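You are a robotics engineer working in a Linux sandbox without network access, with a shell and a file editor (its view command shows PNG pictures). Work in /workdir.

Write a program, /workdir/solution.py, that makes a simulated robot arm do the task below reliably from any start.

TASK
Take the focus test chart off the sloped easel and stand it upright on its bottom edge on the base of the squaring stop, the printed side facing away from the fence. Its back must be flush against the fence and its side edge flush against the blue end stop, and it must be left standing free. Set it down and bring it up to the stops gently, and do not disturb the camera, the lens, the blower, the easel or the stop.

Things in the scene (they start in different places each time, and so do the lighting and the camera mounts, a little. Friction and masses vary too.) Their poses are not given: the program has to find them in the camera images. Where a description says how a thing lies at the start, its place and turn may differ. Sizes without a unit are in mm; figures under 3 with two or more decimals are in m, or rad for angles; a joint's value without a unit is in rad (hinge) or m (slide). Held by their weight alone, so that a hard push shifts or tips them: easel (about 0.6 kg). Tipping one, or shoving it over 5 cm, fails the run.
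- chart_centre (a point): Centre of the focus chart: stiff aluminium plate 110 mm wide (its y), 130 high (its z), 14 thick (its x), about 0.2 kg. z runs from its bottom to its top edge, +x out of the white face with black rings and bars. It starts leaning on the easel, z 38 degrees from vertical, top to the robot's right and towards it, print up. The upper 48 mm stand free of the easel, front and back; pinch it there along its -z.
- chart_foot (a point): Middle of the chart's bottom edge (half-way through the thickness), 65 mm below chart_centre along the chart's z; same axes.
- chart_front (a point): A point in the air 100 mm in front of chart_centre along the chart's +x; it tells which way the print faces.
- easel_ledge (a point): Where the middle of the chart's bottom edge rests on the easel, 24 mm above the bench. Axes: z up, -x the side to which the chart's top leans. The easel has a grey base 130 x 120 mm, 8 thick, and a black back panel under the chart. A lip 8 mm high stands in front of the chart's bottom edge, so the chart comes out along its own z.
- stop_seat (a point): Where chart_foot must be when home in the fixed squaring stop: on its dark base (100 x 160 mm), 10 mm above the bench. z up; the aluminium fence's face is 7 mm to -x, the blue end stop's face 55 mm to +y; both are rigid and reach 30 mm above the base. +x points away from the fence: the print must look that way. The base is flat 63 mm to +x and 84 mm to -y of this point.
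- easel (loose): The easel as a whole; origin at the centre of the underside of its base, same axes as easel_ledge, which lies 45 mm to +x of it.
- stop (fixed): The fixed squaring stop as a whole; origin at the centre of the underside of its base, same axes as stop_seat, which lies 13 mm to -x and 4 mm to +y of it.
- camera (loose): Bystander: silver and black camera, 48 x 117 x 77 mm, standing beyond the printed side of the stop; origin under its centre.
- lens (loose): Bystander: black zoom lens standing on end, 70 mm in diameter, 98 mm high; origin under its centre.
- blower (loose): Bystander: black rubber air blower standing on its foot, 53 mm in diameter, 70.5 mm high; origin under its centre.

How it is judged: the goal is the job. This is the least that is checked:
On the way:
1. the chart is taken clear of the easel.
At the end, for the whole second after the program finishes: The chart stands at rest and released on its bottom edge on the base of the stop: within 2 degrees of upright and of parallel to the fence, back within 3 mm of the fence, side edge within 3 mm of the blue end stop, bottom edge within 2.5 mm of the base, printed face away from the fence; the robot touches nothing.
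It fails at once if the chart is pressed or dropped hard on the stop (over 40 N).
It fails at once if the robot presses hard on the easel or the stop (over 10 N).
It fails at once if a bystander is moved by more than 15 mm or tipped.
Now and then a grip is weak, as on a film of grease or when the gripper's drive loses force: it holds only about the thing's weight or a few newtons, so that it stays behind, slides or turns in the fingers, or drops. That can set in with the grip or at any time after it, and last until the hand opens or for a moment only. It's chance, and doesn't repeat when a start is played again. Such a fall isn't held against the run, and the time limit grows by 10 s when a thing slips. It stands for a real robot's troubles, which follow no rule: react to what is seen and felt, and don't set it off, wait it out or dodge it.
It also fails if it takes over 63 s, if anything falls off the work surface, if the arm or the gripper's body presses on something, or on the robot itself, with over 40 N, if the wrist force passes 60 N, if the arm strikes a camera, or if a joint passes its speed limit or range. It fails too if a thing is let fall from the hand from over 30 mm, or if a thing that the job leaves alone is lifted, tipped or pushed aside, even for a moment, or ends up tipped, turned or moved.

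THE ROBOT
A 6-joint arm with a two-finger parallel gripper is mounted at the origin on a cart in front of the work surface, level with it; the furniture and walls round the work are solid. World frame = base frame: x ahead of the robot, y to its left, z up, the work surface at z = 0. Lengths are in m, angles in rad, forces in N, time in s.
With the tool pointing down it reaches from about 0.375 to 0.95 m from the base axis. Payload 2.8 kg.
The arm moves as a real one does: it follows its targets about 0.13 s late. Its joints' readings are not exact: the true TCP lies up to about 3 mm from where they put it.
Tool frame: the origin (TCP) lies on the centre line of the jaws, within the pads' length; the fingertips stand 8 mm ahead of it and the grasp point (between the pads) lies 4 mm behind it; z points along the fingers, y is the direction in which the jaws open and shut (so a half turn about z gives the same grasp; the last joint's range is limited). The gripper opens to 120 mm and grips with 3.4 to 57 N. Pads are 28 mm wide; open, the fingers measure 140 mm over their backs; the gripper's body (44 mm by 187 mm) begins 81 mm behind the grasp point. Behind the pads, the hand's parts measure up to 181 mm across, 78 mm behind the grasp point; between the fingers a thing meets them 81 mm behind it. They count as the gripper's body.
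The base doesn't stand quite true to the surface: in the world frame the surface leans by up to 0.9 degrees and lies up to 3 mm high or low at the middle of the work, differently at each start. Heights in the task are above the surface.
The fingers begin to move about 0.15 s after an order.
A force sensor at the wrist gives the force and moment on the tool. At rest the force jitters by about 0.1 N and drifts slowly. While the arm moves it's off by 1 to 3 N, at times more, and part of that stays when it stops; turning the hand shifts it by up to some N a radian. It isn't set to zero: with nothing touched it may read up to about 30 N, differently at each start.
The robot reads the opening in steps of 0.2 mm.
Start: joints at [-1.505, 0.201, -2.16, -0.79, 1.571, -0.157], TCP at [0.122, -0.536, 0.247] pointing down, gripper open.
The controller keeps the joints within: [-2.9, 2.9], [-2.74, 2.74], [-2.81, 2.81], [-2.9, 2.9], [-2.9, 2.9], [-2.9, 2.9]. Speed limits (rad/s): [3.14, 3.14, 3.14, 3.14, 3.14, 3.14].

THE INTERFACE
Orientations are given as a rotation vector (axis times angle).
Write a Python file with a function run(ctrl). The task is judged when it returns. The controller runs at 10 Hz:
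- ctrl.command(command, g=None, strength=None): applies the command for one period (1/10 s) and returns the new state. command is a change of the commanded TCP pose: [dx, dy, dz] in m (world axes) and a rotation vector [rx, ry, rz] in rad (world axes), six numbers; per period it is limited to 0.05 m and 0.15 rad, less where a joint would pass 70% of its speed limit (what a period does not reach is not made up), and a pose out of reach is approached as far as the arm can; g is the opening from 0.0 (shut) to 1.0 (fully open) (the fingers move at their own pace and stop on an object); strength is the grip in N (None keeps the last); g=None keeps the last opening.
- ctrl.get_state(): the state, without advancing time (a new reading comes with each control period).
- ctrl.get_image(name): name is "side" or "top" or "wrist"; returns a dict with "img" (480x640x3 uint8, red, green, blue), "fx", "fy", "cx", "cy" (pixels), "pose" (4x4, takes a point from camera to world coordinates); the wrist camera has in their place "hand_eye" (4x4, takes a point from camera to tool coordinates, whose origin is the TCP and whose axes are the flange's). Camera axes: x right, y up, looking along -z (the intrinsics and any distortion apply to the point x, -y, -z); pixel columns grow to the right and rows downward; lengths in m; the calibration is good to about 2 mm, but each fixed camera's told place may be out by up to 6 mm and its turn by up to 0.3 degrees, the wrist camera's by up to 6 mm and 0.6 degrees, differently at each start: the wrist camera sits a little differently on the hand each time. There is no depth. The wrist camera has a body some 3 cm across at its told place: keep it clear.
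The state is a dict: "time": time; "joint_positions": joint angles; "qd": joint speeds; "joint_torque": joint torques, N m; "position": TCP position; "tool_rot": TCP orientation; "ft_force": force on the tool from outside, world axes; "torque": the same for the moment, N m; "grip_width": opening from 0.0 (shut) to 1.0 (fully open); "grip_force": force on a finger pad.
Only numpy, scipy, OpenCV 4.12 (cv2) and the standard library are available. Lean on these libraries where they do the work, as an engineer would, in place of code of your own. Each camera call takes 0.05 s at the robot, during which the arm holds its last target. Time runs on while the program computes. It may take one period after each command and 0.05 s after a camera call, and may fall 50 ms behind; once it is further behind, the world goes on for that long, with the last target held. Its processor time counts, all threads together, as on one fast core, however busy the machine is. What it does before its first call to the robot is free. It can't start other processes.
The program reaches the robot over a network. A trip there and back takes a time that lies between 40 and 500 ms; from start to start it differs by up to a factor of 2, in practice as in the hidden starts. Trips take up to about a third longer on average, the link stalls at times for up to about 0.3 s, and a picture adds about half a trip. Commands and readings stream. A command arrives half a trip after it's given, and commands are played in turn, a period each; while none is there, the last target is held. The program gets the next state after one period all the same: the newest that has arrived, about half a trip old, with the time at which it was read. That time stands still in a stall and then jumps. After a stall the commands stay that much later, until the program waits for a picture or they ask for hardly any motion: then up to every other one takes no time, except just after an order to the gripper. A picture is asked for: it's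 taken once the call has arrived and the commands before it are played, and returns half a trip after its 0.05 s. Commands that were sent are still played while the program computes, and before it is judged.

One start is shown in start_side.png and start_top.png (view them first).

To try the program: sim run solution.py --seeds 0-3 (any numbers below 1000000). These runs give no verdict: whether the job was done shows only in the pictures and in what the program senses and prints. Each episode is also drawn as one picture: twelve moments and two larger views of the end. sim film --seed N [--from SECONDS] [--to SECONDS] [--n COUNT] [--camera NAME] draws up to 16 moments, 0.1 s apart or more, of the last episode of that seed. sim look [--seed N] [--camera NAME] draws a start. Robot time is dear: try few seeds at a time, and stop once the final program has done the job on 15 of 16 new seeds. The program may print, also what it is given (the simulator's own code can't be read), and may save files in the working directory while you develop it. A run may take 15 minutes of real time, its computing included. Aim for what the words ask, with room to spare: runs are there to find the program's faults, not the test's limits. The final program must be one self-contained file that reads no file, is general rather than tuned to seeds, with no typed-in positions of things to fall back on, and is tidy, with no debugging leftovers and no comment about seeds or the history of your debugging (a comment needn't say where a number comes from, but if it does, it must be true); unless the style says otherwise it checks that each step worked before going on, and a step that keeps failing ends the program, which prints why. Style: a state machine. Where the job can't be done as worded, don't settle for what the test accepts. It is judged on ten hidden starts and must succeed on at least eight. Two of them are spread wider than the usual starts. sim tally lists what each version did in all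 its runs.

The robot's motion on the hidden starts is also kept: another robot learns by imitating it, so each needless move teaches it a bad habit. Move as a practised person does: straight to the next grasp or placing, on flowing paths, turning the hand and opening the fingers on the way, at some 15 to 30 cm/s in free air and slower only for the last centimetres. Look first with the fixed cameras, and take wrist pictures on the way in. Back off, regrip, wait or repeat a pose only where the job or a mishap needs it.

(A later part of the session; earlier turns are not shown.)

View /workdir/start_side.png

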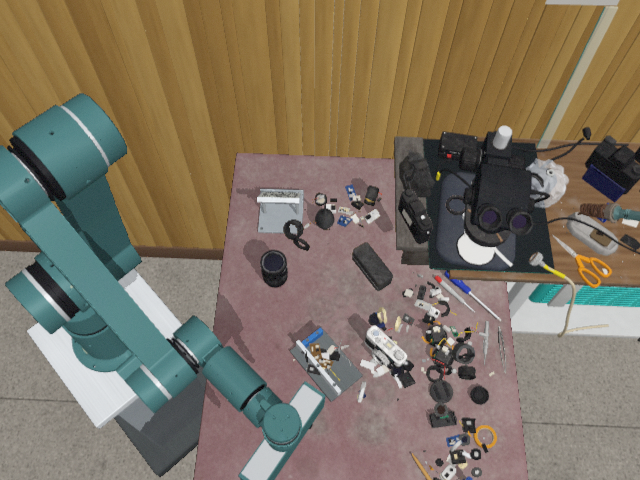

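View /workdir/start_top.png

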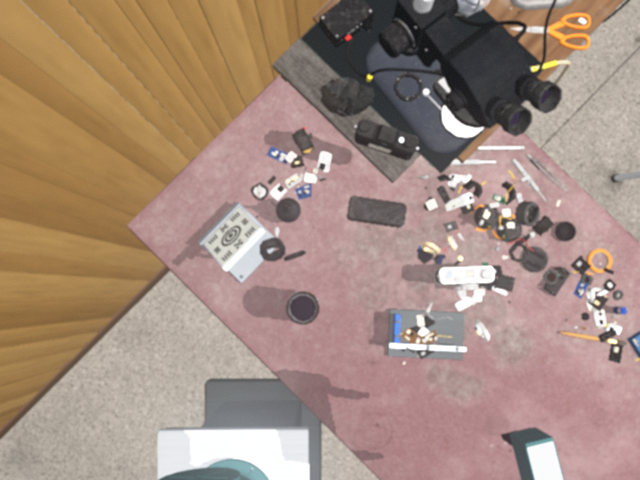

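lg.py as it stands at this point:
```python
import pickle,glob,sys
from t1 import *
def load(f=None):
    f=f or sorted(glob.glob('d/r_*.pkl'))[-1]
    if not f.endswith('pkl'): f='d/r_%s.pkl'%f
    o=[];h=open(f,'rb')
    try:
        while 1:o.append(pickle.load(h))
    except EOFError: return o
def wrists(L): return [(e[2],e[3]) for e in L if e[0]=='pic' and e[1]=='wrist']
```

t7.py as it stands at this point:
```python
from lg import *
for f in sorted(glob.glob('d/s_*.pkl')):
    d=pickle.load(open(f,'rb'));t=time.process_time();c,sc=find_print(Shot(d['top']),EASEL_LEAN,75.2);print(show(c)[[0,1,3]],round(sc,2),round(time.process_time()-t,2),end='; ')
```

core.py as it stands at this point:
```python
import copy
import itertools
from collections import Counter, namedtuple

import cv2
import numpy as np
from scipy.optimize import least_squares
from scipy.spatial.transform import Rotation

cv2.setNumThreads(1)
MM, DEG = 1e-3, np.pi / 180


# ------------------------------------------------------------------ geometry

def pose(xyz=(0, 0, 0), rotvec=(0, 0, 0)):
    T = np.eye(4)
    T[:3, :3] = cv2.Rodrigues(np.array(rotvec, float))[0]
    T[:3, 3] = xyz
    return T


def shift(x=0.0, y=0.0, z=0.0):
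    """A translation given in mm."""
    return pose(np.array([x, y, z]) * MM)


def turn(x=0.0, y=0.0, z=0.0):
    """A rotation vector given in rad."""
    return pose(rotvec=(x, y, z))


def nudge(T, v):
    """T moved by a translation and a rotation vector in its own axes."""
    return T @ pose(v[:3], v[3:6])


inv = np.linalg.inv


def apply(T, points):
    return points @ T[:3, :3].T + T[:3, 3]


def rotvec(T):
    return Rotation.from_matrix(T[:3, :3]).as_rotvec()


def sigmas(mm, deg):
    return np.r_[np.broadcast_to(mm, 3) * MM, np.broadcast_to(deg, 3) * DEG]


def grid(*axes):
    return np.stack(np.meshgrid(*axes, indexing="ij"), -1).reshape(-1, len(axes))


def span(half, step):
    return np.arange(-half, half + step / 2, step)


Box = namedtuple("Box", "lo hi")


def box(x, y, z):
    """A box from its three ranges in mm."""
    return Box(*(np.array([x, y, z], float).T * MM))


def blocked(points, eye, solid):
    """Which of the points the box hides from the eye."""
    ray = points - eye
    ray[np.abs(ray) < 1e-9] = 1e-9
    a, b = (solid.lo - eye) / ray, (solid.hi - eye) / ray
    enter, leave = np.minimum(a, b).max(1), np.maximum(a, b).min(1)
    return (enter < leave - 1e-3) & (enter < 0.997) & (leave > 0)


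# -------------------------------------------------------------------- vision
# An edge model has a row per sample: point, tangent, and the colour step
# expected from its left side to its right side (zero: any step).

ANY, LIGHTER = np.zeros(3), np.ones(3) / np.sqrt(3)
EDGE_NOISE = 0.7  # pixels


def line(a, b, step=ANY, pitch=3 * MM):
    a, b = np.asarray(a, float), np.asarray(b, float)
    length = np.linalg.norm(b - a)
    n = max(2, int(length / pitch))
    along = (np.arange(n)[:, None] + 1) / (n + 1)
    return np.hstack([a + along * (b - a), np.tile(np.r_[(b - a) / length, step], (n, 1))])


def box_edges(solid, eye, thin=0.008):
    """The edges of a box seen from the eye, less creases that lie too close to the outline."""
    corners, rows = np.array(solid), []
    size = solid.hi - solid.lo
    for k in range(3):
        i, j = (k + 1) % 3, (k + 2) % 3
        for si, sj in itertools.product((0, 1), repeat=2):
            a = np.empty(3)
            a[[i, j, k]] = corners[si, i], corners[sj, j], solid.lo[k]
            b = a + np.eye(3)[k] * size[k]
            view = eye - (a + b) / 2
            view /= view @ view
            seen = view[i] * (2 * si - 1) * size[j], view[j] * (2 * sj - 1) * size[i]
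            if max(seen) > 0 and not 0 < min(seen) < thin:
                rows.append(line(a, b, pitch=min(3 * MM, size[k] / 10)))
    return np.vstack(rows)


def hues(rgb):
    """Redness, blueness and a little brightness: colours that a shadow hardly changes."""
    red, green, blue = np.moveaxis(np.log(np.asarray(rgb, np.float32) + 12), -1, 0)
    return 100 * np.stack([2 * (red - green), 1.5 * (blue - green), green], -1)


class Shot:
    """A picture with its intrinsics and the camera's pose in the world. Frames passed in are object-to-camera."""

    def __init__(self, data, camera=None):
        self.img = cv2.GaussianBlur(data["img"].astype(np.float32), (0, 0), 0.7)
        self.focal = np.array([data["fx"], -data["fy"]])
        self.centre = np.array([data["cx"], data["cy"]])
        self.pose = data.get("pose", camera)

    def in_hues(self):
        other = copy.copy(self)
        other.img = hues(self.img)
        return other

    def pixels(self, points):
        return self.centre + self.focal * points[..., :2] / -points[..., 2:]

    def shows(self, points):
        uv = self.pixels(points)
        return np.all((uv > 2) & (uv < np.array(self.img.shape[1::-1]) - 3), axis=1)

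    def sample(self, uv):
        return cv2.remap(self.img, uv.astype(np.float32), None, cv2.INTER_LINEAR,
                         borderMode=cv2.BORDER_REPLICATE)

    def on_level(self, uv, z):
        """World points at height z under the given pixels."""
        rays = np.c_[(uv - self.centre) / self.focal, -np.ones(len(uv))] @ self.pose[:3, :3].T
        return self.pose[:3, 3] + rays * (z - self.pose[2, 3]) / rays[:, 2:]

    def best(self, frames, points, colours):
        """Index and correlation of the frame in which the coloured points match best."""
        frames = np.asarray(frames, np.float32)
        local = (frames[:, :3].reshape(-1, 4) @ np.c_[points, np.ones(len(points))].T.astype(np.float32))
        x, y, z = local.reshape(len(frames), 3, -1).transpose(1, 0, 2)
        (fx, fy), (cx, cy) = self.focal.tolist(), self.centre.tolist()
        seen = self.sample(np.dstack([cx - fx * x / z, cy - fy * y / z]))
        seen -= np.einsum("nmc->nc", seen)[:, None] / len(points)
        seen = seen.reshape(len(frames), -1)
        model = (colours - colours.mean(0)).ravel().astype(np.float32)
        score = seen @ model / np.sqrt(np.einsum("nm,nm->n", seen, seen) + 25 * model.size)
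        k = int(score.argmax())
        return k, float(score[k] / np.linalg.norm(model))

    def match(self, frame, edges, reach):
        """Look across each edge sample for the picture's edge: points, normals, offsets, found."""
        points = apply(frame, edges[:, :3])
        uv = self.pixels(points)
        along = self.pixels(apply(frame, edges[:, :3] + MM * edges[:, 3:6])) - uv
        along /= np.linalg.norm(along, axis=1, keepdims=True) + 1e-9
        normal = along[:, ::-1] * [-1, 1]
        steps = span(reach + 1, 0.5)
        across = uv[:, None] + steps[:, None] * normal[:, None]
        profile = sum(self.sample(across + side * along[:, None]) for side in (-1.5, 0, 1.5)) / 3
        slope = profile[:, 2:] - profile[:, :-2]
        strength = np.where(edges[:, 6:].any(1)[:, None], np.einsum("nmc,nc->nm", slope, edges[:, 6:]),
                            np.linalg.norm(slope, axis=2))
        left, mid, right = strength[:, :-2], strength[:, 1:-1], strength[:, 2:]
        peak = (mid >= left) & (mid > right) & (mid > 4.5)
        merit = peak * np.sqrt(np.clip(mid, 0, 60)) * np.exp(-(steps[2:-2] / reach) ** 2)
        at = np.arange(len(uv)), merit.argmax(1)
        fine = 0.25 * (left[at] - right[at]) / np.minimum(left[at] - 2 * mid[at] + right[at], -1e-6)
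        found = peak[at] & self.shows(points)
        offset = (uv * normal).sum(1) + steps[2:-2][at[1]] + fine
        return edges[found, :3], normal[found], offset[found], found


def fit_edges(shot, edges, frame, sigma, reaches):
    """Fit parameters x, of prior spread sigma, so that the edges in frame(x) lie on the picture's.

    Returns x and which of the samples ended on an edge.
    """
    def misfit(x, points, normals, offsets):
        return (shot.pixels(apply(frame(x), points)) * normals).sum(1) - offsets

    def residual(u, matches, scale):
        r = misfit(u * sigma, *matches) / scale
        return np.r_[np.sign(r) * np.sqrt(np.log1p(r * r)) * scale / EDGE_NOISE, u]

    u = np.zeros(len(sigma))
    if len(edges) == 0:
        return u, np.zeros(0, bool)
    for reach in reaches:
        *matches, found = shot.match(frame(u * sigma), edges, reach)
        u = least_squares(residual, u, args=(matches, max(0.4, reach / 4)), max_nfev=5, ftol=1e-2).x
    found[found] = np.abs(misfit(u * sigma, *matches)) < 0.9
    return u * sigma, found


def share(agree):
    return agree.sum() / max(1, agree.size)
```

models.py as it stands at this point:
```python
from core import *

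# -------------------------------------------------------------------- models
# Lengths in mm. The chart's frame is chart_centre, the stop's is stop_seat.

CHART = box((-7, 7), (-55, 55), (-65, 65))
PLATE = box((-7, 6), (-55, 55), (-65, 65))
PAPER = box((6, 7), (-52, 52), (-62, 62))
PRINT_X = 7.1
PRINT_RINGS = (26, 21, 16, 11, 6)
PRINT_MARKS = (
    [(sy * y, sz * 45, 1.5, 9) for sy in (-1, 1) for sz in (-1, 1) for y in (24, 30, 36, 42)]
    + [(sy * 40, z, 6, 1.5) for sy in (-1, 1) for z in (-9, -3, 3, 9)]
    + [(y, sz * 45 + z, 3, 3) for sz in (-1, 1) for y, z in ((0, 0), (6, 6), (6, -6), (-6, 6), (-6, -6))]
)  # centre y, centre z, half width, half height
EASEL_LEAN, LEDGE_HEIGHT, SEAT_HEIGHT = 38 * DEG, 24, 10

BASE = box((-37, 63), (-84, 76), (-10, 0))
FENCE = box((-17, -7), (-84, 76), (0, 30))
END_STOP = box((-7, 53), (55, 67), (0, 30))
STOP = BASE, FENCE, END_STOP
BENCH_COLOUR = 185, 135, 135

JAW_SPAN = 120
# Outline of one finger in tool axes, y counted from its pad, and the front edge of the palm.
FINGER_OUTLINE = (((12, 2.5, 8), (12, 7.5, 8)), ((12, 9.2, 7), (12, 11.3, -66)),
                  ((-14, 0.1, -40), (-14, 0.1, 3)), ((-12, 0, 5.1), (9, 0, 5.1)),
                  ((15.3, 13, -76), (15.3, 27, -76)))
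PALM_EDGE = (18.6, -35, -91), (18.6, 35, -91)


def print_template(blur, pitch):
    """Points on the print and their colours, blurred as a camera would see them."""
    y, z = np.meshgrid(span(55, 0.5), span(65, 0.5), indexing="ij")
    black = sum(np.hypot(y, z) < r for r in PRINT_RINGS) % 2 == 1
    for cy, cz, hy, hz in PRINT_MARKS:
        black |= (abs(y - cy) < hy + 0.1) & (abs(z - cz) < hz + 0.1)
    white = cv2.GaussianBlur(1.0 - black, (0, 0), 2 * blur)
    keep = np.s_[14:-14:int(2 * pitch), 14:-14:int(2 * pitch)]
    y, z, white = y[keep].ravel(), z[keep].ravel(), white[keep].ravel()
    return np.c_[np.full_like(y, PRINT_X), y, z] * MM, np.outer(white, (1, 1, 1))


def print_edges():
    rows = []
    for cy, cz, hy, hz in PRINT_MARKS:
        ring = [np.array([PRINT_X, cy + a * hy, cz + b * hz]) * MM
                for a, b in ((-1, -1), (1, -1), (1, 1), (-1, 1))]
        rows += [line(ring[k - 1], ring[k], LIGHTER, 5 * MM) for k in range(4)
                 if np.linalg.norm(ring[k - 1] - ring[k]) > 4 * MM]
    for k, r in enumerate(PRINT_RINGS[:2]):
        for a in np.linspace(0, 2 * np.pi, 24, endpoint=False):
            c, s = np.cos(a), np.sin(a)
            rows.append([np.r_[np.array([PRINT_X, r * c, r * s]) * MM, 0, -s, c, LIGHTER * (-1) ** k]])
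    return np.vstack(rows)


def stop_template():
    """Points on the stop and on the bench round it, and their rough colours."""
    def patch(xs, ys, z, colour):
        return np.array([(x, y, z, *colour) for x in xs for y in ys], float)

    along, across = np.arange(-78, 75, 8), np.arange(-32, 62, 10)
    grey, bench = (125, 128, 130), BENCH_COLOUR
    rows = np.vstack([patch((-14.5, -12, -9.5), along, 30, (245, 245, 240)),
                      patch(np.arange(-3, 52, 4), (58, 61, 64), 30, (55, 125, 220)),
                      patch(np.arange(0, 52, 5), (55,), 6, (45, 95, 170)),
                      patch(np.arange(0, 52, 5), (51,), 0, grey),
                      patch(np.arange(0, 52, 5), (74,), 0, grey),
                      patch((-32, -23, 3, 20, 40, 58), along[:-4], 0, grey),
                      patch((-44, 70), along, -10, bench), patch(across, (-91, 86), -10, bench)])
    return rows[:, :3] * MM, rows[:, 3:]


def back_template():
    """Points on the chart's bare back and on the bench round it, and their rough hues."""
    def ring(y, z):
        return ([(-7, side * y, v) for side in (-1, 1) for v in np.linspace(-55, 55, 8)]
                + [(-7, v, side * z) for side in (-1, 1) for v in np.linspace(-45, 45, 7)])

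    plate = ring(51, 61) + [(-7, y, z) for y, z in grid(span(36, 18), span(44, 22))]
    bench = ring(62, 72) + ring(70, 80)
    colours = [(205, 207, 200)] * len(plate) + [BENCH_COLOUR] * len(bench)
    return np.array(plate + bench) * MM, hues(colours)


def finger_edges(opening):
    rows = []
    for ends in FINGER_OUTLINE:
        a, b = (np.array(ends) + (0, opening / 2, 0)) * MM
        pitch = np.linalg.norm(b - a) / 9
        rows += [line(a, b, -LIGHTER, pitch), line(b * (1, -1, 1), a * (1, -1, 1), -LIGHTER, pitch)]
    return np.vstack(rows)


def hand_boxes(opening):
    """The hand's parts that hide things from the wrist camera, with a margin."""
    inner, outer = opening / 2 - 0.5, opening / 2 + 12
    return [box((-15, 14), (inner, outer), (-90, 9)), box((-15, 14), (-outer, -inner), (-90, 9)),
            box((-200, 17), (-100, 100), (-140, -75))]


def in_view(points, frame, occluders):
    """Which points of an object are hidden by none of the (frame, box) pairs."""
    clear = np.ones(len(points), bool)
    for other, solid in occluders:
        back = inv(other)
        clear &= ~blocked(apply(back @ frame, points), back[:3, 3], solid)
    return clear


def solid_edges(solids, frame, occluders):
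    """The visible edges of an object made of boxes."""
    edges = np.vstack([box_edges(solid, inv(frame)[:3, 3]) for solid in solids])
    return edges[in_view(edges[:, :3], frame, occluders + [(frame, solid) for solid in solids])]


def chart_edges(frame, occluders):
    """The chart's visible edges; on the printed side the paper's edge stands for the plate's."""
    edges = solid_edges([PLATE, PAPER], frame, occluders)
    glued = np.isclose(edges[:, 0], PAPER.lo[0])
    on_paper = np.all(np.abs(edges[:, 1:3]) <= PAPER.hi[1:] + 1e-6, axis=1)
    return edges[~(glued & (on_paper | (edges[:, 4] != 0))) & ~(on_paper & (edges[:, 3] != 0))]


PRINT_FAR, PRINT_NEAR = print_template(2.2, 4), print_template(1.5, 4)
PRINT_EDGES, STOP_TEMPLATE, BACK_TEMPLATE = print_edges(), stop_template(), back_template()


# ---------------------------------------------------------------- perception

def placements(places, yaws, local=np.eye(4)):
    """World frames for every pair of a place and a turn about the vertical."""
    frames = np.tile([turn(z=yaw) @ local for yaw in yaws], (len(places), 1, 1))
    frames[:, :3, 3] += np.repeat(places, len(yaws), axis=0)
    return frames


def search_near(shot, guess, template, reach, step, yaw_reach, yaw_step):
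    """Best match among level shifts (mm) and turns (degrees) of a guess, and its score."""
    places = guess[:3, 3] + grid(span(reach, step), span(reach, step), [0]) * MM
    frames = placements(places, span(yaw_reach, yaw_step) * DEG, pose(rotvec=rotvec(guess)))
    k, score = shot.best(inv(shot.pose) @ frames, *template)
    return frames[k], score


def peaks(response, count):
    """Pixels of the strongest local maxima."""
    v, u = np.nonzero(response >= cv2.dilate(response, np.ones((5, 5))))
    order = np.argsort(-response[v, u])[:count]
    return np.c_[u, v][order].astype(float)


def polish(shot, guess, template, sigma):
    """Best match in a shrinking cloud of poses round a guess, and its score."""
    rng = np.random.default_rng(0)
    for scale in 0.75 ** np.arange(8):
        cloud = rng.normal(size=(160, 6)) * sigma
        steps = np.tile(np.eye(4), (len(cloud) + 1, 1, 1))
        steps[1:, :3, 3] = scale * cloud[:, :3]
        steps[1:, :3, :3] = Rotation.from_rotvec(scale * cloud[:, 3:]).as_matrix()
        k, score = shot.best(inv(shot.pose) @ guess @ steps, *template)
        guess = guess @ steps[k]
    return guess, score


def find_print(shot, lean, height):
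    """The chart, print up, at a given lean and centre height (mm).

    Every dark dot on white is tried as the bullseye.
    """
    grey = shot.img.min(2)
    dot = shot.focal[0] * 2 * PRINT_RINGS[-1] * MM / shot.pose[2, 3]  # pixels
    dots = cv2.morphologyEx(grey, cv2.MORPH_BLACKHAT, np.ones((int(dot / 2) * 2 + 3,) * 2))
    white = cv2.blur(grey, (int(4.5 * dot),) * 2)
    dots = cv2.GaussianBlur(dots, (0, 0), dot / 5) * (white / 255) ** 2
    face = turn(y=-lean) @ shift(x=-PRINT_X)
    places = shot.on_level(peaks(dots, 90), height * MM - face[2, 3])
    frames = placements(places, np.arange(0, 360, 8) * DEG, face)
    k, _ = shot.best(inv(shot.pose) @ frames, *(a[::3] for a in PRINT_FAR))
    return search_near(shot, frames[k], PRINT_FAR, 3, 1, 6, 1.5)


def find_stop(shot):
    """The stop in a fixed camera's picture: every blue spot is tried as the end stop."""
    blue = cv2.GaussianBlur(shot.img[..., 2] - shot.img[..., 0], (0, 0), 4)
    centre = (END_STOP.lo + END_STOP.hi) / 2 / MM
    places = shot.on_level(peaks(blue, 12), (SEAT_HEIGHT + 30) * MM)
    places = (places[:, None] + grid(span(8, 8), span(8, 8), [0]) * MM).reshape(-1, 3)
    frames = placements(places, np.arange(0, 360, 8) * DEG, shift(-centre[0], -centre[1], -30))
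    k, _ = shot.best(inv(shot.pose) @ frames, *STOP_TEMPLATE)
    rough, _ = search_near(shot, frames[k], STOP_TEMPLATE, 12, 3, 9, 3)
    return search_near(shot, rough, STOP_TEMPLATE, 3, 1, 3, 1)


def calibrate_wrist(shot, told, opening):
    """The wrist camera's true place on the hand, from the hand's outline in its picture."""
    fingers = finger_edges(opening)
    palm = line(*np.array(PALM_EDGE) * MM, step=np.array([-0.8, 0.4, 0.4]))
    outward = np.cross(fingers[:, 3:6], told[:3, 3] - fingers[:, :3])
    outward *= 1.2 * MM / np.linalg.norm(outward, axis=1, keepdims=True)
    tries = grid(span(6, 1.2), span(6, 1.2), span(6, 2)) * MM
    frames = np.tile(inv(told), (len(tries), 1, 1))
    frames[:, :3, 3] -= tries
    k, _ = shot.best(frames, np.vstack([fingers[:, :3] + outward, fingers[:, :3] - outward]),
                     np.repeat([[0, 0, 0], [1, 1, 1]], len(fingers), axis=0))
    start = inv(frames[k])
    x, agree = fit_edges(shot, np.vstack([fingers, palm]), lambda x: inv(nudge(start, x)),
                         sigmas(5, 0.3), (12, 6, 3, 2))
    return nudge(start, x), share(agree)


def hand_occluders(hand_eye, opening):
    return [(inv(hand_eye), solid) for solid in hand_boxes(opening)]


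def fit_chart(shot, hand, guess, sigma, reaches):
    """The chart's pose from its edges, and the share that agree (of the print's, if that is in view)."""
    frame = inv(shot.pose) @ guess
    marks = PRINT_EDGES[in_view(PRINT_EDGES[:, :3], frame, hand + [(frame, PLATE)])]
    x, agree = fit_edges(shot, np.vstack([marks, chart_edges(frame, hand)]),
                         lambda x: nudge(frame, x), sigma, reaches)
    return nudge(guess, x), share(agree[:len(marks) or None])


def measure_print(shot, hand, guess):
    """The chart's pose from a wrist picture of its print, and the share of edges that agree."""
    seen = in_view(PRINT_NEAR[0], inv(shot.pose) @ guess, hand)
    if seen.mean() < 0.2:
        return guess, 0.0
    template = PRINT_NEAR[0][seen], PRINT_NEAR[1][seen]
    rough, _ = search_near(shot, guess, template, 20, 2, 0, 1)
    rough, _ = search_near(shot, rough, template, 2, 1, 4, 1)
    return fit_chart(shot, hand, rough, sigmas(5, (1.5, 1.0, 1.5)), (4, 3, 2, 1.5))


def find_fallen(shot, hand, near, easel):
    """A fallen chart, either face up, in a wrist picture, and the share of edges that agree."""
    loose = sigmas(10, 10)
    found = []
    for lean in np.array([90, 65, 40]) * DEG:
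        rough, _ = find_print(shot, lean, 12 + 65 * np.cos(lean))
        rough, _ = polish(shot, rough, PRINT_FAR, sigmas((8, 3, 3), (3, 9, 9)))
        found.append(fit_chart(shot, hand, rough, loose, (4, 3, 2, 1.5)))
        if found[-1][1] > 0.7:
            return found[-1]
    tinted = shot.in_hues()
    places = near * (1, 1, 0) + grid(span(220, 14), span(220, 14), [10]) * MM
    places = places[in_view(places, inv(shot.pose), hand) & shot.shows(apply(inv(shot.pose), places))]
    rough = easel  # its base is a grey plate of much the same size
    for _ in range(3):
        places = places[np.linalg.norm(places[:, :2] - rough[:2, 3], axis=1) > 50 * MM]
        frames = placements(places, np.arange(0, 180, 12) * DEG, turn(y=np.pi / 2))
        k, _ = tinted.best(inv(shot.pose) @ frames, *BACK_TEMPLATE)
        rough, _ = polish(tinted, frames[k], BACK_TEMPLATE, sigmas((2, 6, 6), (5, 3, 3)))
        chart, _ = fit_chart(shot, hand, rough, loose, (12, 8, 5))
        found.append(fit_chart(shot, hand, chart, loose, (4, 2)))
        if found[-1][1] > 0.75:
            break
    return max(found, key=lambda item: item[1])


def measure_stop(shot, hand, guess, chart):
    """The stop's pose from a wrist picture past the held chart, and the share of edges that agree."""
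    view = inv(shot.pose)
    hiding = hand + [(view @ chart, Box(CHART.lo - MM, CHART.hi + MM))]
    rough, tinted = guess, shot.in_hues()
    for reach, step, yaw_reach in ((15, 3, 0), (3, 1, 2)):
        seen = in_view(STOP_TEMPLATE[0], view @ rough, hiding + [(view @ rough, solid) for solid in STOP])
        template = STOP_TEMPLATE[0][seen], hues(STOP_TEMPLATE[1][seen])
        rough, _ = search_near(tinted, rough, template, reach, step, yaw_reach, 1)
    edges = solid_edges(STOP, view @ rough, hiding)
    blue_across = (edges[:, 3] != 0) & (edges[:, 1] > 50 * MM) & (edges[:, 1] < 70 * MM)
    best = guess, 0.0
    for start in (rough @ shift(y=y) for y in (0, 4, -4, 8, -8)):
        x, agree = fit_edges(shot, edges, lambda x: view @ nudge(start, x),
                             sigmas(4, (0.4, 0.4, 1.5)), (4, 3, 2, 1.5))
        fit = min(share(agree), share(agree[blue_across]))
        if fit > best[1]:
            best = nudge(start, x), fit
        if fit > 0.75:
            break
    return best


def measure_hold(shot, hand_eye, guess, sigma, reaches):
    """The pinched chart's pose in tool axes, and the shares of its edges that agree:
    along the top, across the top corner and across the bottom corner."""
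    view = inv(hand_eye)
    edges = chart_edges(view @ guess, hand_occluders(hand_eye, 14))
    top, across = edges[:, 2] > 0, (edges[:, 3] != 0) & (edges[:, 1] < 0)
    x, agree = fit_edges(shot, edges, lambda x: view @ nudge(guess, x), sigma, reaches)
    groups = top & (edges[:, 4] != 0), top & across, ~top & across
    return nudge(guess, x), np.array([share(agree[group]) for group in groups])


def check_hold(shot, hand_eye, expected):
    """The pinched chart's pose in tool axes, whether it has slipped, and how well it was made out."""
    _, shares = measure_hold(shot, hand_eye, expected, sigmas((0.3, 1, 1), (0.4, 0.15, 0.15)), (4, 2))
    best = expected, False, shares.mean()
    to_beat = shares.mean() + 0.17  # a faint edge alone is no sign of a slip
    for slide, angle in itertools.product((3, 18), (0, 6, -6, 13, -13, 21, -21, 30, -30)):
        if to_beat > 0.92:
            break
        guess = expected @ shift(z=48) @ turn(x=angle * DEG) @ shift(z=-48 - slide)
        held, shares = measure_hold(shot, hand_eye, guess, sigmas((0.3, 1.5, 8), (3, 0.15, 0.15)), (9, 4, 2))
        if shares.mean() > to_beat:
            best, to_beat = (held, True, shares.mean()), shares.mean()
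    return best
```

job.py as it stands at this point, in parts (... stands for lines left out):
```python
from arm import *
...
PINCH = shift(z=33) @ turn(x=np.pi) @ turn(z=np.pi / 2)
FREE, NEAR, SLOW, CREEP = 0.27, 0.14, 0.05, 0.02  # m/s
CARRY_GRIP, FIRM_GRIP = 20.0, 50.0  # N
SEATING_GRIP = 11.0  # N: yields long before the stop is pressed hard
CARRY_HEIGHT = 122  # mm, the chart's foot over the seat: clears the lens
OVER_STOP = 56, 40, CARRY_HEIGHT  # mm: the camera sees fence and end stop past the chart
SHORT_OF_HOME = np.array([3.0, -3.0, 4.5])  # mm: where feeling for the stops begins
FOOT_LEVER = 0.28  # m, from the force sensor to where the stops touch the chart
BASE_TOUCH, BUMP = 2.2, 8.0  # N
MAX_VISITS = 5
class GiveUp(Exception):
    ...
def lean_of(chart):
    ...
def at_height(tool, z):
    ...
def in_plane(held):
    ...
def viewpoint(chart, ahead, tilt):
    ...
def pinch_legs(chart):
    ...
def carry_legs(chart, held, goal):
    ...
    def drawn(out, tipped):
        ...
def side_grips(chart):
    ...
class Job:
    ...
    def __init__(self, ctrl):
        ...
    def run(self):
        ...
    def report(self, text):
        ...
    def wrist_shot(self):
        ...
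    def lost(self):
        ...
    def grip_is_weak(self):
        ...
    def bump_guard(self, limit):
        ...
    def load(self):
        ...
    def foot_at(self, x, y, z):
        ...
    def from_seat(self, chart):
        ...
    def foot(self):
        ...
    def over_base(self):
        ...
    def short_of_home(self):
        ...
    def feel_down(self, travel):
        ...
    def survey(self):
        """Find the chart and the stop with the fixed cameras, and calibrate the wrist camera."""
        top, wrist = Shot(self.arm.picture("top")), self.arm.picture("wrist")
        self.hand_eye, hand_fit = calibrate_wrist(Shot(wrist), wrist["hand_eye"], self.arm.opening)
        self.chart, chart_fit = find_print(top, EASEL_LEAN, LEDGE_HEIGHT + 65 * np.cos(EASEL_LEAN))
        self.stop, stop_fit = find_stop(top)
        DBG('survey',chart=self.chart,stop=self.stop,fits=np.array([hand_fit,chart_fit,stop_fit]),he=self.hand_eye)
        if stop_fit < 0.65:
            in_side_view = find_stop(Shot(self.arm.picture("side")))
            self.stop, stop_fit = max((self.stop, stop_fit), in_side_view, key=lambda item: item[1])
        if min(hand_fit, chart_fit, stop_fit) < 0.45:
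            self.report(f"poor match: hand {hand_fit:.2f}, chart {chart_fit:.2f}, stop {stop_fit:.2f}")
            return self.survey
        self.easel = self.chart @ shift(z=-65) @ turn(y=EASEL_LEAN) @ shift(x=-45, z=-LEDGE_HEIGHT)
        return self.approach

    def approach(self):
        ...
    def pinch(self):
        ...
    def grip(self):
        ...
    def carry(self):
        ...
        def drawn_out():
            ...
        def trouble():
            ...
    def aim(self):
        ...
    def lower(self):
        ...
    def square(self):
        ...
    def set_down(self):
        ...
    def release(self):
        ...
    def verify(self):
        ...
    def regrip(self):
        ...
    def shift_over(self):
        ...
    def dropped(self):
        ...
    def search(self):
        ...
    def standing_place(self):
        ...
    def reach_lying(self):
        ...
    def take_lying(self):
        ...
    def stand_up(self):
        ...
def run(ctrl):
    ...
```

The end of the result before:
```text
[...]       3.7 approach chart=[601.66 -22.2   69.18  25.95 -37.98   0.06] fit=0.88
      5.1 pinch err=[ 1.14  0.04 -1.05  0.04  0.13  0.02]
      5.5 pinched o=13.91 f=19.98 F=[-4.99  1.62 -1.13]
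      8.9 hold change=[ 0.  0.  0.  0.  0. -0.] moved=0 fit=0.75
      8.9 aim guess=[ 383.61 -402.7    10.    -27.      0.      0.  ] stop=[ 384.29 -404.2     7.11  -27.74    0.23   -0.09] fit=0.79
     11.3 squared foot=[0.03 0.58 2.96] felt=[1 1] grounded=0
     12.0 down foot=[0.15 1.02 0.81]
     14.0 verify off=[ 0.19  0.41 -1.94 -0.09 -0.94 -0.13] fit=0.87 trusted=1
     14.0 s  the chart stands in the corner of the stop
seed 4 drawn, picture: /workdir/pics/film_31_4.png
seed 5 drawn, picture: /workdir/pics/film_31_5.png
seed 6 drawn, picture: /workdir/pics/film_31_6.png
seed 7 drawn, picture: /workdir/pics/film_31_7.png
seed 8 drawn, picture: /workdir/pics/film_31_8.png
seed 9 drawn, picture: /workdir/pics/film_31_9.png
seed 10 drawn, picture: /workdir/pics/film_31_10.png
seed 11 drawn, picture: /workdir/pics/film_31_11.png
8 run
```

```bash
cd /workdir; cat > dist.py <<'E'
from lg import *
rows=[]
for f in sys.argv[1:]:
    L=load(f);T=[e[2] for e in L if e[0]=='pic' and e[1]=='top'];N={}
    for e in L:
        if e[0]=='note': N.setdefault(e[1],e[2])
    a,b=Shot(T[0]),Shot(T[-1]);ez=N['survey']['chart']@shift(z=-65)@turn(y=EASEL_LEAN)@shift(x=-45,z=-24)
    out=[]
    for sy in (-1,1):
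        c=a.pixels(apply(inv(a.pose)@ez,np.array([[-55,sy*52,8]])*MM))[0].round().astype(int)
        A,B=[hues(s.img)[c[1]-9:c[1]+10,c[0]-9:c[0]+10,0].copy() for s in (a,b)]
        try: w=cv2.findTransformECC(A,B,np.eye(2,3,dtype='f'),cv2.MOTION_TRANSLATION,(3,50,1e-4),None,1);out+=[w[1][:,2]*2.1,round(w[0],2)]
        except Exception: out+=['-']
    print(f,*out)
    d=np.clip(128+2*(b.img-a.img),0,255).astype('u1')[160:400,160:520,::-1];rows.append(cv2.resize(d,None,fx=1.4,fy=1.4))
while len(rows)%4: rows.append(rows[0]*0)
cv2.imwrite('z.png',np.vstack([np.hstack(rows[i:i+4]) for i in range(0,len(rows),4)]))
E
python3 dist.py 21076784043 21076781014 21076911840 21076824496 21099357872 21100331393 21101169948 21103376565
python3 - <<'E'
from lg import *
for f in sorted(glob.glob('d/s_*.pkl')):
    d=pickle.load(open(f,'rb'));S=Shot(d['top']);grey=S.img.min(2);o=[]
    log=open('probe.log').read()
    c,sc=find_print(S,EASEL_LEAN,75.2)
    if sc<.5: c=pose([.48951,-.09453,.0752])@turn(z=13*DEG)@turn(y=-EASEL_LEAN)
    uv=S.pixels(apply(inv(S.pose)@c,np.array([[.007,0,0]])))[0]
    for k,sg,pw in ((7,1.13,2),(7,1,3),(7,.7,3),(5,.7,3),(9,.7,3)):
        dots=cv2.GaussianBlur(cv2.morphologyEx(grey,cv2.MORPH_BLACKHAT,np.ones((k,k))),(0,0),sg)*(cv2.blur(grey,(25,25))/255)**pw
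        e=np.linalg.norm(peaks(dots,200)-uv,axis=1);o.append((int(e.argmin()),round(float(e.min()),1)))
    print(o)
E
```

View /workdir/z.png

```text
21076784043 [ 0.09 -0.04] 1.0 [-0.21  0.44] 0.99
21076781014 [-0.12  0.08] 1.0 [-0.17 -0.1 ] 1.0
21076911840 [0.71 0.76] 0.97 [0.52 0.58] 0.99
21076824496 [0.08 0.01] 1.0 [0.   0.11] 1.0
21099357872 [ 0.43 -0.53] 0.98 [-0.17  0.2 ] 1.0
21100331393 [1.47 0.55] 0.98 [0.61 0.01] 0.99
21101169948 [0.04 0.07] 1.0 [-0.09  0.05] 1.0
21103376565 [0.06 0.84] 0.99 [-0.05  0.44] 1.0
[(24, 1.2), (19, 1.2), (18, 1.2), (24, 0.6), (22, 1.2)]
[(21, 1.2), (16, 1.2), (17, 1.2), (24, 0.6), (17, 1.2)]
[(14, 1.2), (9, 1.2), (6, 1.0), (9, 1.0), (5, 1.0)]
[(28, 0.9), (23, 0.9), (24, 0.9), (28, 0.9), (22, 0.9)]
[(13, 0.4), (7, 0.4), (7, 0.4), (10, 0.4), (8, 0.4)]
[(26, 0.2), (16, 0.2), (16, 0.2), (17, 0.2), (22, 0.2)]
[(6, 0.7), (5, 0.7), (4, 0.7), (8, 0.7), (4, 0.7)]
[(21, 0.4), (18, 0.4), (18, 0.4), (27, 0.4), (23, 0.4)]
[(30, 0.5), (18, 0.5), (19, 0.5), (26, 0.5), (21, 0.5)]
[(28, 0.7), (22, 0.7), (20, 0.7), (27, 0.7), (31, 0.7)]
[(49, 1.0), (38, 1.0), (36, 1.0), (49, 1.0), (40, 1.0)]
[(8, 0.7), (3, 0.7), (3, 0.7), (3, 0.7), (4, 0.7)]
```

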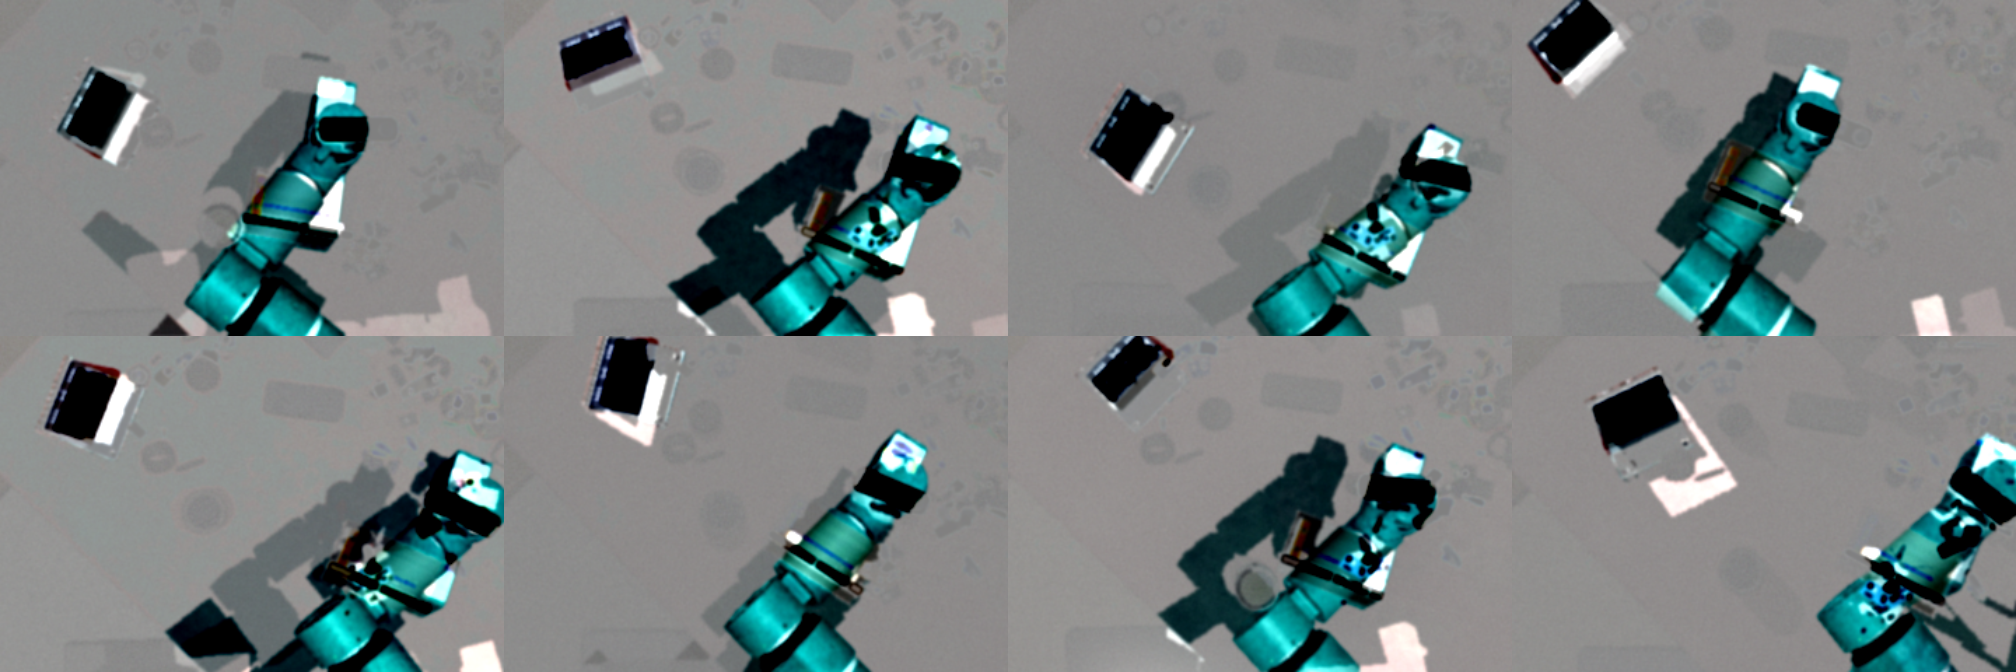

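```bash
cd /workdir; cat > tr2.py <<'E'
from lg import *
from job import *
for f in sys.argv[1:]:
  L=load(f);N={}
  for e in L:
    if e[0]=='note': N.setdefault(e[1],e)
  c=N['approach'][2]['chart'];t0=N['pinch'][3];w0=None;print(f)
  for e in L:
    if e[0]=='cmd' and t0-.35<e[4]['time']<t0+1.45:
      s=e[4];T=toolof(s);w=np.r_[s['ft_force']@c[:3,:3],s['torque']@c[:3,:3]*10]
      if w0 is None:w0=w
      print(round(s['time'],1),show(inv(c)@T@inv(PINCH)@shift(z=-65)@shift(z=0))+[0,0,65,0,0,0],(w-w0).round(1),round(s['grip_width']*120,1),round(s['grip_force'],1))
E
python3 tr2.py 21100331393 21076911840 21076824496 21103376565
python3 - <<'E'
s=open('core.py').read()
i=s.index("    def best(");j=s.index("        frames = np.asarray")
s=s[:i]+'''    def correlate(self, frames, points, colours):
        """How well the coloured points match the picture in each of the frames."""
'''+s[j:]
s=s.replace('''        k = int(score.argmax())
        return k, float(score[k] / np.linalg.norm(model))
''','''        return score / np.linalg.norm(model)

    def best(self, poses, template):
        """The world pose in which the template matches best, and its score."""
        score = self.correlate(inv(self.pose) @ poses, *template)
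        return poses[score.argmax()], float(score.max())
''')
open('core.py','w').write(s)
s=open('models.py').read()
def sub(a,b):
    global s
    assert a in s,a
    s=s.replace(a,b)
sub('''    k, score = shot.best(inv(shot.pose) @ frames, *template)
    return frames[k], score''','''    return shot.best(frames, template)''')
sub('''        k, score = shot.best(inv(shot.pose) @ guess @ steps, *template)
        guess = guess @ steps[k]''','''        guess, score = shot.best(guess @ steps, template)''')
sub('''    k, _ = shot.best(inv(shot.pose) @ frames, *(a[::3] for a in PRINT_FAR))
    return search_near(shot, frames[k], PRINT_FAR, 3, 1, 6, 1.5)''','''    order = np.argsort(-shot.correlate(inv(shot.pose) @ frames, *PRINT_ROUGH))
    rough, _ = best_of(search_near(shot, frame, PRINT_FAR, 3, 1.5, 4, 4) for frame in frames[order[:8]])
    return search_near(shot, rough, PRINT_FAR, 2, 1, 3, 1)''')
sub("PRINT_FAR, PRINT_NEAR = print_template(2.2, 4), print_template(1.5, 4)","PRINT_ROUGH, PRINT_FAR, PRINT_NEAR = print_template(3.5, 6), print_template(2.2, 4), print_template(1.5, 4)")
sub('''    k, _ = shot.best(inv(shot.pose) @ frames, *STOP_TEMPLATE)
    rough, _ = search_near(shot, frames[k], STOP_TEMPLATE''','''    rough, _ = shot.best(frames, STOP_TEMPLATE)
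    rough, _ = search_near(shot, rough, STOP_TEMPLATE''')
sub('''    k, _ = shot.best(frames, np.vstack([fingers[:, :3] + outward, fingers[:, :3] - outward]),
                     np.repeat([[0, 0, 0], [1, 1, 1]], len(fingers), axis=0))
    start = inv(frames[k])''','''    score = shot.correlate(frames, np.vstack([fingers[:, :3] + outward, fingers[:, :3] - outward]),
                           np.repeat([[0, 0, 0], [1, 1, 1]], len(fingers), axis=0))
    start = inv(frames[score.argmax()])''')
sub('''        k, _ = tinted.best(inv(shot.pose) @ frames, *BACK_TEMPLATE)
        rough, _ = polish(tinted, frames[k],''','''        rough, _ = tinted.best(frames, BACK_TEMPLATE)
        rough, _ = polish(tinted, rough,''')
sub("return max(found, key=lambda item: item[1])","return best_of(found)")
sub("def placements(",'''def best_of(results):
    """The best of some (pose, score) pairs."""
    return max(results, key=lambda result: result[1])


def placements(''')
sub("outward = np.cross","inward = np.cross");sub("outward *= 1.2 * MM / np.linalg.norm(outward","inward *= 1.2 * MM / np.linalg.norm(inward");sub("+ outward, fingers[:, :3] - outward","+ inward, fingers[:, :3] - inward")
open('models.py','w').write(s)
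s=open('job.py').read()
sub('''            in_side_view = find_stop(Shot(self.arm.picture("side")))
            self.stop, stop_fit = max((self.stop, stop_fit), in_side_view, key=lambda item: item[1])''','''            self.stop, stop_fit = best_of([(self.stop, stop_fit), find_stop(Shot(self.arm.picture("side")))])''')
open('job.py','w').write(s)
E
OMP_NUM_THREADS=1 python3 t7.py
```

```text
21100331393
5.1 [-0.91 -0.9   2.96  0.07  0.09 -0.04] [0. 0. 0. 0. 0. 0.] 38.0 0.0
5.2 [-1.29 -0.92  1.94 -0.02  0.04 -0.11] [ 0.1 -0.2  0.1 -0.  -0.1 -0.2] 38.0 0.0
5.3 [-1.34 -0.94  1.73 -0.05  0.03 -0.14] [-0.4 -0.2  0.3 -0.  -0.  -0.2] 38.0 0.0
5.4 [-0.65 -0.54  1.11 -0.02  0.02 -0.1 ] [-0.  -0.2  0.   0.1 -0.3 -0.2] 28.2 0.0
5.5 [-0.34 -0.21  0.65 -0.01  0.02 -0.06] [-0.1 -0.4  0.2  0.1 -0.3 -0.1] 23.7 0.0
5.6 [-0.14 -0.03  0.38  0.01  0.02 -0.04] [ 0.1 -0.1  0.1 -0.  -0.2 -0.1] 23.1 0.0
5.7 [-0.05  0.12  0.19  0.01  0.02 -0.02] [-0.  -0.2  0.3  0.1 -0.2 -0.3] 17.8 0.0
5.8 [ 0.92 -0.04  0.14  0.07 -0.08 -0.04] [ 0.7  0.4  0.1  1.2 -1.8  1. ] 13.9 20.0
5.9 [ 0.91 -0.03  0.12  0.08 -0.09 -0.04] [ 0.7  0.7  0.9  1.4 -2.2  1.2] 13.9 20.0
6.0 [ 0.93 -0.06  0.15  0.07 -0.1  -0.05] [ 1.   0.5  1.1  1.4 -2.4  1.1] 13.9 20.0
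6.1 [ 0.94 -0.05  0.13  0.05 -0.1  -0.05] [ 1.1  0.7  1.1  1.4 -2.5  1.4] 13.9 20.0
6.2 [ 0.93 -0.05  0.14  0.05 -0.1  -0.05] [ 0.8  0.7  1.2  1.4 -2.8  1.5] 13.9 20.0
6.3 [ 1.01  0.94  0.3   0.01 -0.09  0.12] [-0.2 -1.  -1.8 -2.3 -0.6  1. ] 13.9 20.0
6.4 [ 0.95  3.64  3.41 -0.12  0.16  0.44] [-1.3  0.6 -3.3  1.   0.3  0.4] 13.9 20.0
6.5 [ 0.8   2.33 12.51  0.04  1.12  0.26] [-0.3 -0.6 -3.7 -0.   0.7  0.3] 13.9 20.0
6.6 [ 0.3   1.1  25.4  -0.1   2.96  0.04] [ 0.7  0.5 -3.7  0.6 -3.1  0.7] 13.9 20.0
6.7 [-0.34  1.85 40.86 -0.35  6.29  0.05] [-2.5 -0.2 -2.6 -0.   2.6 -0.2] 13.9 20.0
6.8 [ 3.18  5.75 57.6  -0.56 10.3   0.35] [-2.4  0.4 -2.8  0.8  2.5 -0.2] 13.9 20.0
21076911840
4.5 [-0.69 -3.16 10.62  0.22  0.8  -0.06] [0. 0. 0. 0. 0. 0.] 39.6 0.0
4.6 [-1.15 -3.61  6.15  0.21  0.29 -0.2 ] [-0.1 -0.7 -0.1 -0.2  0.3  0. ] 38.2 0.0
4.7 [-0.92 -3.38  3.28  0.12  0.13 -0.24] [-0.2 -0.1 -0.2  0.   0.  -0. ] 38.0 0.0
4.8 [-0.48 -2.71  1.66  0.11  0.07 -0.23] [-0.1 -0.6 -0.3 -0.3 -0.1  0. ] 38.0 0.0
4.9 [-0.24 -1.55  0.95  0.07  0.04 -0.16] [ 0.  -0.6  0.1 -0.2  0.1 -0. ] 38.0 0.0
5.0 [-0.04 -0.99  0.71  0.06  0.03 -0.12] [-0.1 -0.5  0.1 -0.1  0.1 -0. ] 29.2 0.0
5.1 [ 0.01 -0.52  0.49  0.04  0.03 -0.08] [-0.2 -0.4 -0.2 -0.2  0.1  0.1] 18.4 0.0
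5.2 [ 0.5  -0.42  0.41  0.07 -0.04 -0.08] [ 0.2 -0.8 -0.4 -1.  -0.8  0.5] 13.9 20.0
5.3 [ 0.5  -0.41  0.4   0.07 -0.04 -0.08] [ 0.2 -1.  -0.2 -1.8 -0.8  0.7] 13.9 20.0
5.4 [ 0.55 -0.29  0.38  0.06 -0.06 -0.07] [ 0.9 -0.7  0.2 -0.8 -1.1  0.6] 13.9 4.2
5.5 [ 0.55 -0.    0.29  0.05 -0.06 -0.05] [ 0.8 -0.7  0.3 -0.7 -1.3  0.7] 13.9 3.4
5.6 [ 0.54  0.21  0.23  0.04 -0.07 -0.03] [ 1.  -0.9  0.1 -0.8 -1.4  0.6] 13.9 3.4
5.7 [ 0.56  0.33  0.2   0.04 -0.07 -0.03] [ 0.9 -0.9 -0.1 -1.2 -1.6  1. ] 13.9 6.0
5.8 [ 0.6   0.37  0.19  0.01 -0.1  -0.01] [ 1.2 -1.   2.7 -1.3 -2.3  1.1] 13.9 6.0
5.9 [ 0.62  0.53  0.19 -0.   -0.09  0.02] [ 1.1 -0.5  2.1 -0.6 -2.3  1. ] 13.9 6.0
6.0 [ 0.61  0.52  0.2  -0.   -0.09  0.02] [ 1.3 -0.6  1.6 -1.1 -2.2  1.1] 13.9 6.0
6.1 [ 0.61  0.51  0.2  -0.   -0.09  0.02] [ 1.2 -0.8  1.7 -1.3 -2.2  0.9] 13.9 6.0
6.2 [ 0.6   0.53  0.19 -0.   -0.09  0.02] [ 1.4 -0.8  1.4 -1.4 -2.2  1.1] 13.9 6.0
21076824496
4.9 [-1.43  2.1   7.6   0.13  0.7   0.19] [0. 0. 0. 0. 0. 0.] 39.4 0.0
5.0 [-0.79 -0.    3.95  0.03  0.21 -0.  ] [ 0.6 -0.3 -0.2 -0.1 -0.1 -0.1] 38.2 0.0
5.2 [-0.46 -1.22  1.93 -0.02  0.05 -0.12] [ 0.2 -0.8  0.1  0.  -0.1 -0. ] 38.0 0.0
5.2 [-0.16 -0.99  1.07 -0.02  0.01 -0.11] [ 0.2 -0.2 -0.1 -0.   0.  -0.1] 38.0 0.0
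5.3 [ 0.04 -0.71  0.78 -0.   -0.   -0.1 ] [ 0.2 -0.7  0.2  0.1 -0.1 -0.1] 38.0 0.0
5.5 [ 0.06 -0.4   0.56  0.    0.   -0.07] [ 0.5 -0.3  0.3  0.   0.  -0.1] 25.3 0.0
5.5 [ 0.01 -0.2   0.4   0.    0.01 -0.06] [ 0.3 -0.3  0.   0.1 -0.  -0.1] 17.4 0.0
5.6 [ 0.01 -0.18  0.37  0.02  0.01 -0.06] [-0.1 -0.3  1.   0.2  0.3  0.2] 13.9 20.0
5.8 [ 0.02 -0.15  0.36  0.02  0.   -0.05] [ 0.1 -0.5  1.6  0.1  0.8  0.3] 13.9 20.0
5.8 [ 0.03 -0.18  0.37  0.02  0.   -0.06] [-0.  -0.4  1.9 -0.   0.9  0.3] 13.9 20.0
6.0 [ 0.04 -0.17  0.37  0.02  0.   -0.06] [-0.1 -0.3  1.6 -0.2  0.8  0.3] 13.9 20.0
6.0 [ 0.03 -0.14  0.36  0.01 -0.   -0.05] [-0.2 -0.8  0.9 -1.3  1.4  0.3] 13.9 20.0
6.2 [ 1.38  1.24  2.55  0.2  -0.04  0.01] [ 0.  -0.1 -1.6  0.3  1.6 -0.1] 13.9 20.0
6.2 [1.65 2.72 7.79 0.12 0.24 0.23] [-0.5  0.2 -1.4  0.2  2.3 -0. ] 13.9 20.0
6.3 [ 1.44  2.16 15.07  0.02  1.23  0.2 ] [-0.3  0.2 -1.3  0.2  1.9 -0. ] 13.9 20.0
6.5 [ 0.31 -1.06 27.29 -0.29  3.48 -0.01] [-0.4 -0.9 -1.2 -0.3  1.6 -0.1] 13.9 20.0
6.5 [ 2.09 -1.7  39.07 -0.36  6.11 -0.06] [-1.1 -0.1 -2.2 -0.   1.7  0. ] 13.9 20.0
6.7 [ 3.62  1.29 54.22 -0.36  9.9   0.15] [-0.1 -0.4 -0.9  0.6  1.2  0. ] 13.9 20.0
21103376565
4.8 [-1.48  2.4   7.83  0.17  0.72  0.19] [0. 0. 0. 0. 0. 0.] 38.6 0.0
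4.9 [-0.6   0.48  3.79  0.07  0.21  0.03] [-0.2 -0.8  0.2 -0.2 -0.2  0.1] 38.0 0.0
5.0 [-0.2  -1.11  1.87 -0.02  0.03 -0.1 ] [-0.3 -1.   0.1 -0.4 -0.3  0.1] 38.0 0.0
5.1 [-0.01 -1.36  1.05 -0.04 -0.02 -0.13] [-0.5 -0.5  0.4 -0.3 -0.1  0. ] 38.0 0.0
5.2 [ 0.13 -0.88  0.74 -0.02 -0.03 -0.1 ] [-0.  -0.7  0.3 -0.1 -0.2  0.1] 38.0 0.0
5.3 [ 0.15 -0.53  0.58 -0.01 -0.02 -0.07] [-0.1 -0.6  0.  -0.  -0.1 -0.2] 26.6 0.0
5.4 [ 0.08 -0.27  0.42 -0.   -0.01 -0.05] [-0.2 -0.3  0.2 -0.2 -0.1  0.1] 17.6 0.0
5.5 [ 0.52 -0.13  0.52  0.06 -0.07 -0.05] [ 0.1 -0.9  2.3 -0.8 -1.   0.9] 13.9 20.0
5.6 [ 0.55 -0.12  0.53  0.05 -0.07 -0.05] [-0.1 -0.9  1.2 -0.9 -1.4  0.7] 13.9 20.0
5.7 [ 0.55 -0.13  0.53  0.05 -0.07 -0.05] [ 0.1 -1.1  0.9 -0.9 -1.5  0.6] 13.9 20.0
5.8 [ 0.54 -0.13  0.52  0.05 -0.07 -0.05] [-0.  -1.2  1.2 -0.9 -1.4  0.5] 13.9 20.0
5.9 [ 0.54 -0.12  0.53  0.05 -0.07 -0.05] [ 0.3 -1.2  1.3 -1.  -1.6  0.6] 13.9 20.0
6.0 [0.2  1.67 2.15 0.06 0.01 0.08] [-0.5 -0.9 -2.2 -0.5 -0.6 -0.4] 13.9 20.0
6.1 [0.46 3.15 7.63 0.11 0.29 0.2 ] [-1.2 -1.2 -0.9 -0.6  1.4 -0.3] 13.9 15.6
6.2 [ 0.55  2.97 15.26  0.03  1.29  0.26] [-0.8 -0.3 -1.5 -0.1  1.7 -0. ] 13.9 20.0
6.3 [ 0.47 -0.07 26.1  -0.23  3.23  0.1 ] [-1.3 -1.4 -1.9 -0.6 -0.6  0.4] 13.9 20.0
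6.4 [ 1.57 -1.32 38.67 -0.38  5.98  0.  ] [-2.5 -0.6 -1.9 -0.2  2.4  0. ] 13.9 20.0
6.5 [ 5.87 -1.5  52.44 -0.36  8.82 -0.03] [-2.7 -0.2 -1.8 -0.3  0.9  0.1] 13.9 20.0
[550.83  63.02  66.  ] 0.87 0.22; [598.97  27.07  49.  ] 0.86 0.15; [489.85 -94.27  13.  ] 0.86 0.15; [497.52  20.65  50.  ] 0.89 0.15; [557.29  -2.21  61.  ] 0.85 0.17; [625.03   8.66  21.  ] 0.86 0.17; [488.69 -35.37  60.  ] 0.88 0.17; [629.33  36.65  43.  ] 0.86 0.18; [611.36  19.25  67.  ] 0.84 0.18; [640.46  -2.39  76.  ] 0.86 0.15; [652.19 -48.55  45.  ] 0.87 0.17; [592.29 -27.99  27.  ] 0.7 0.14;
```

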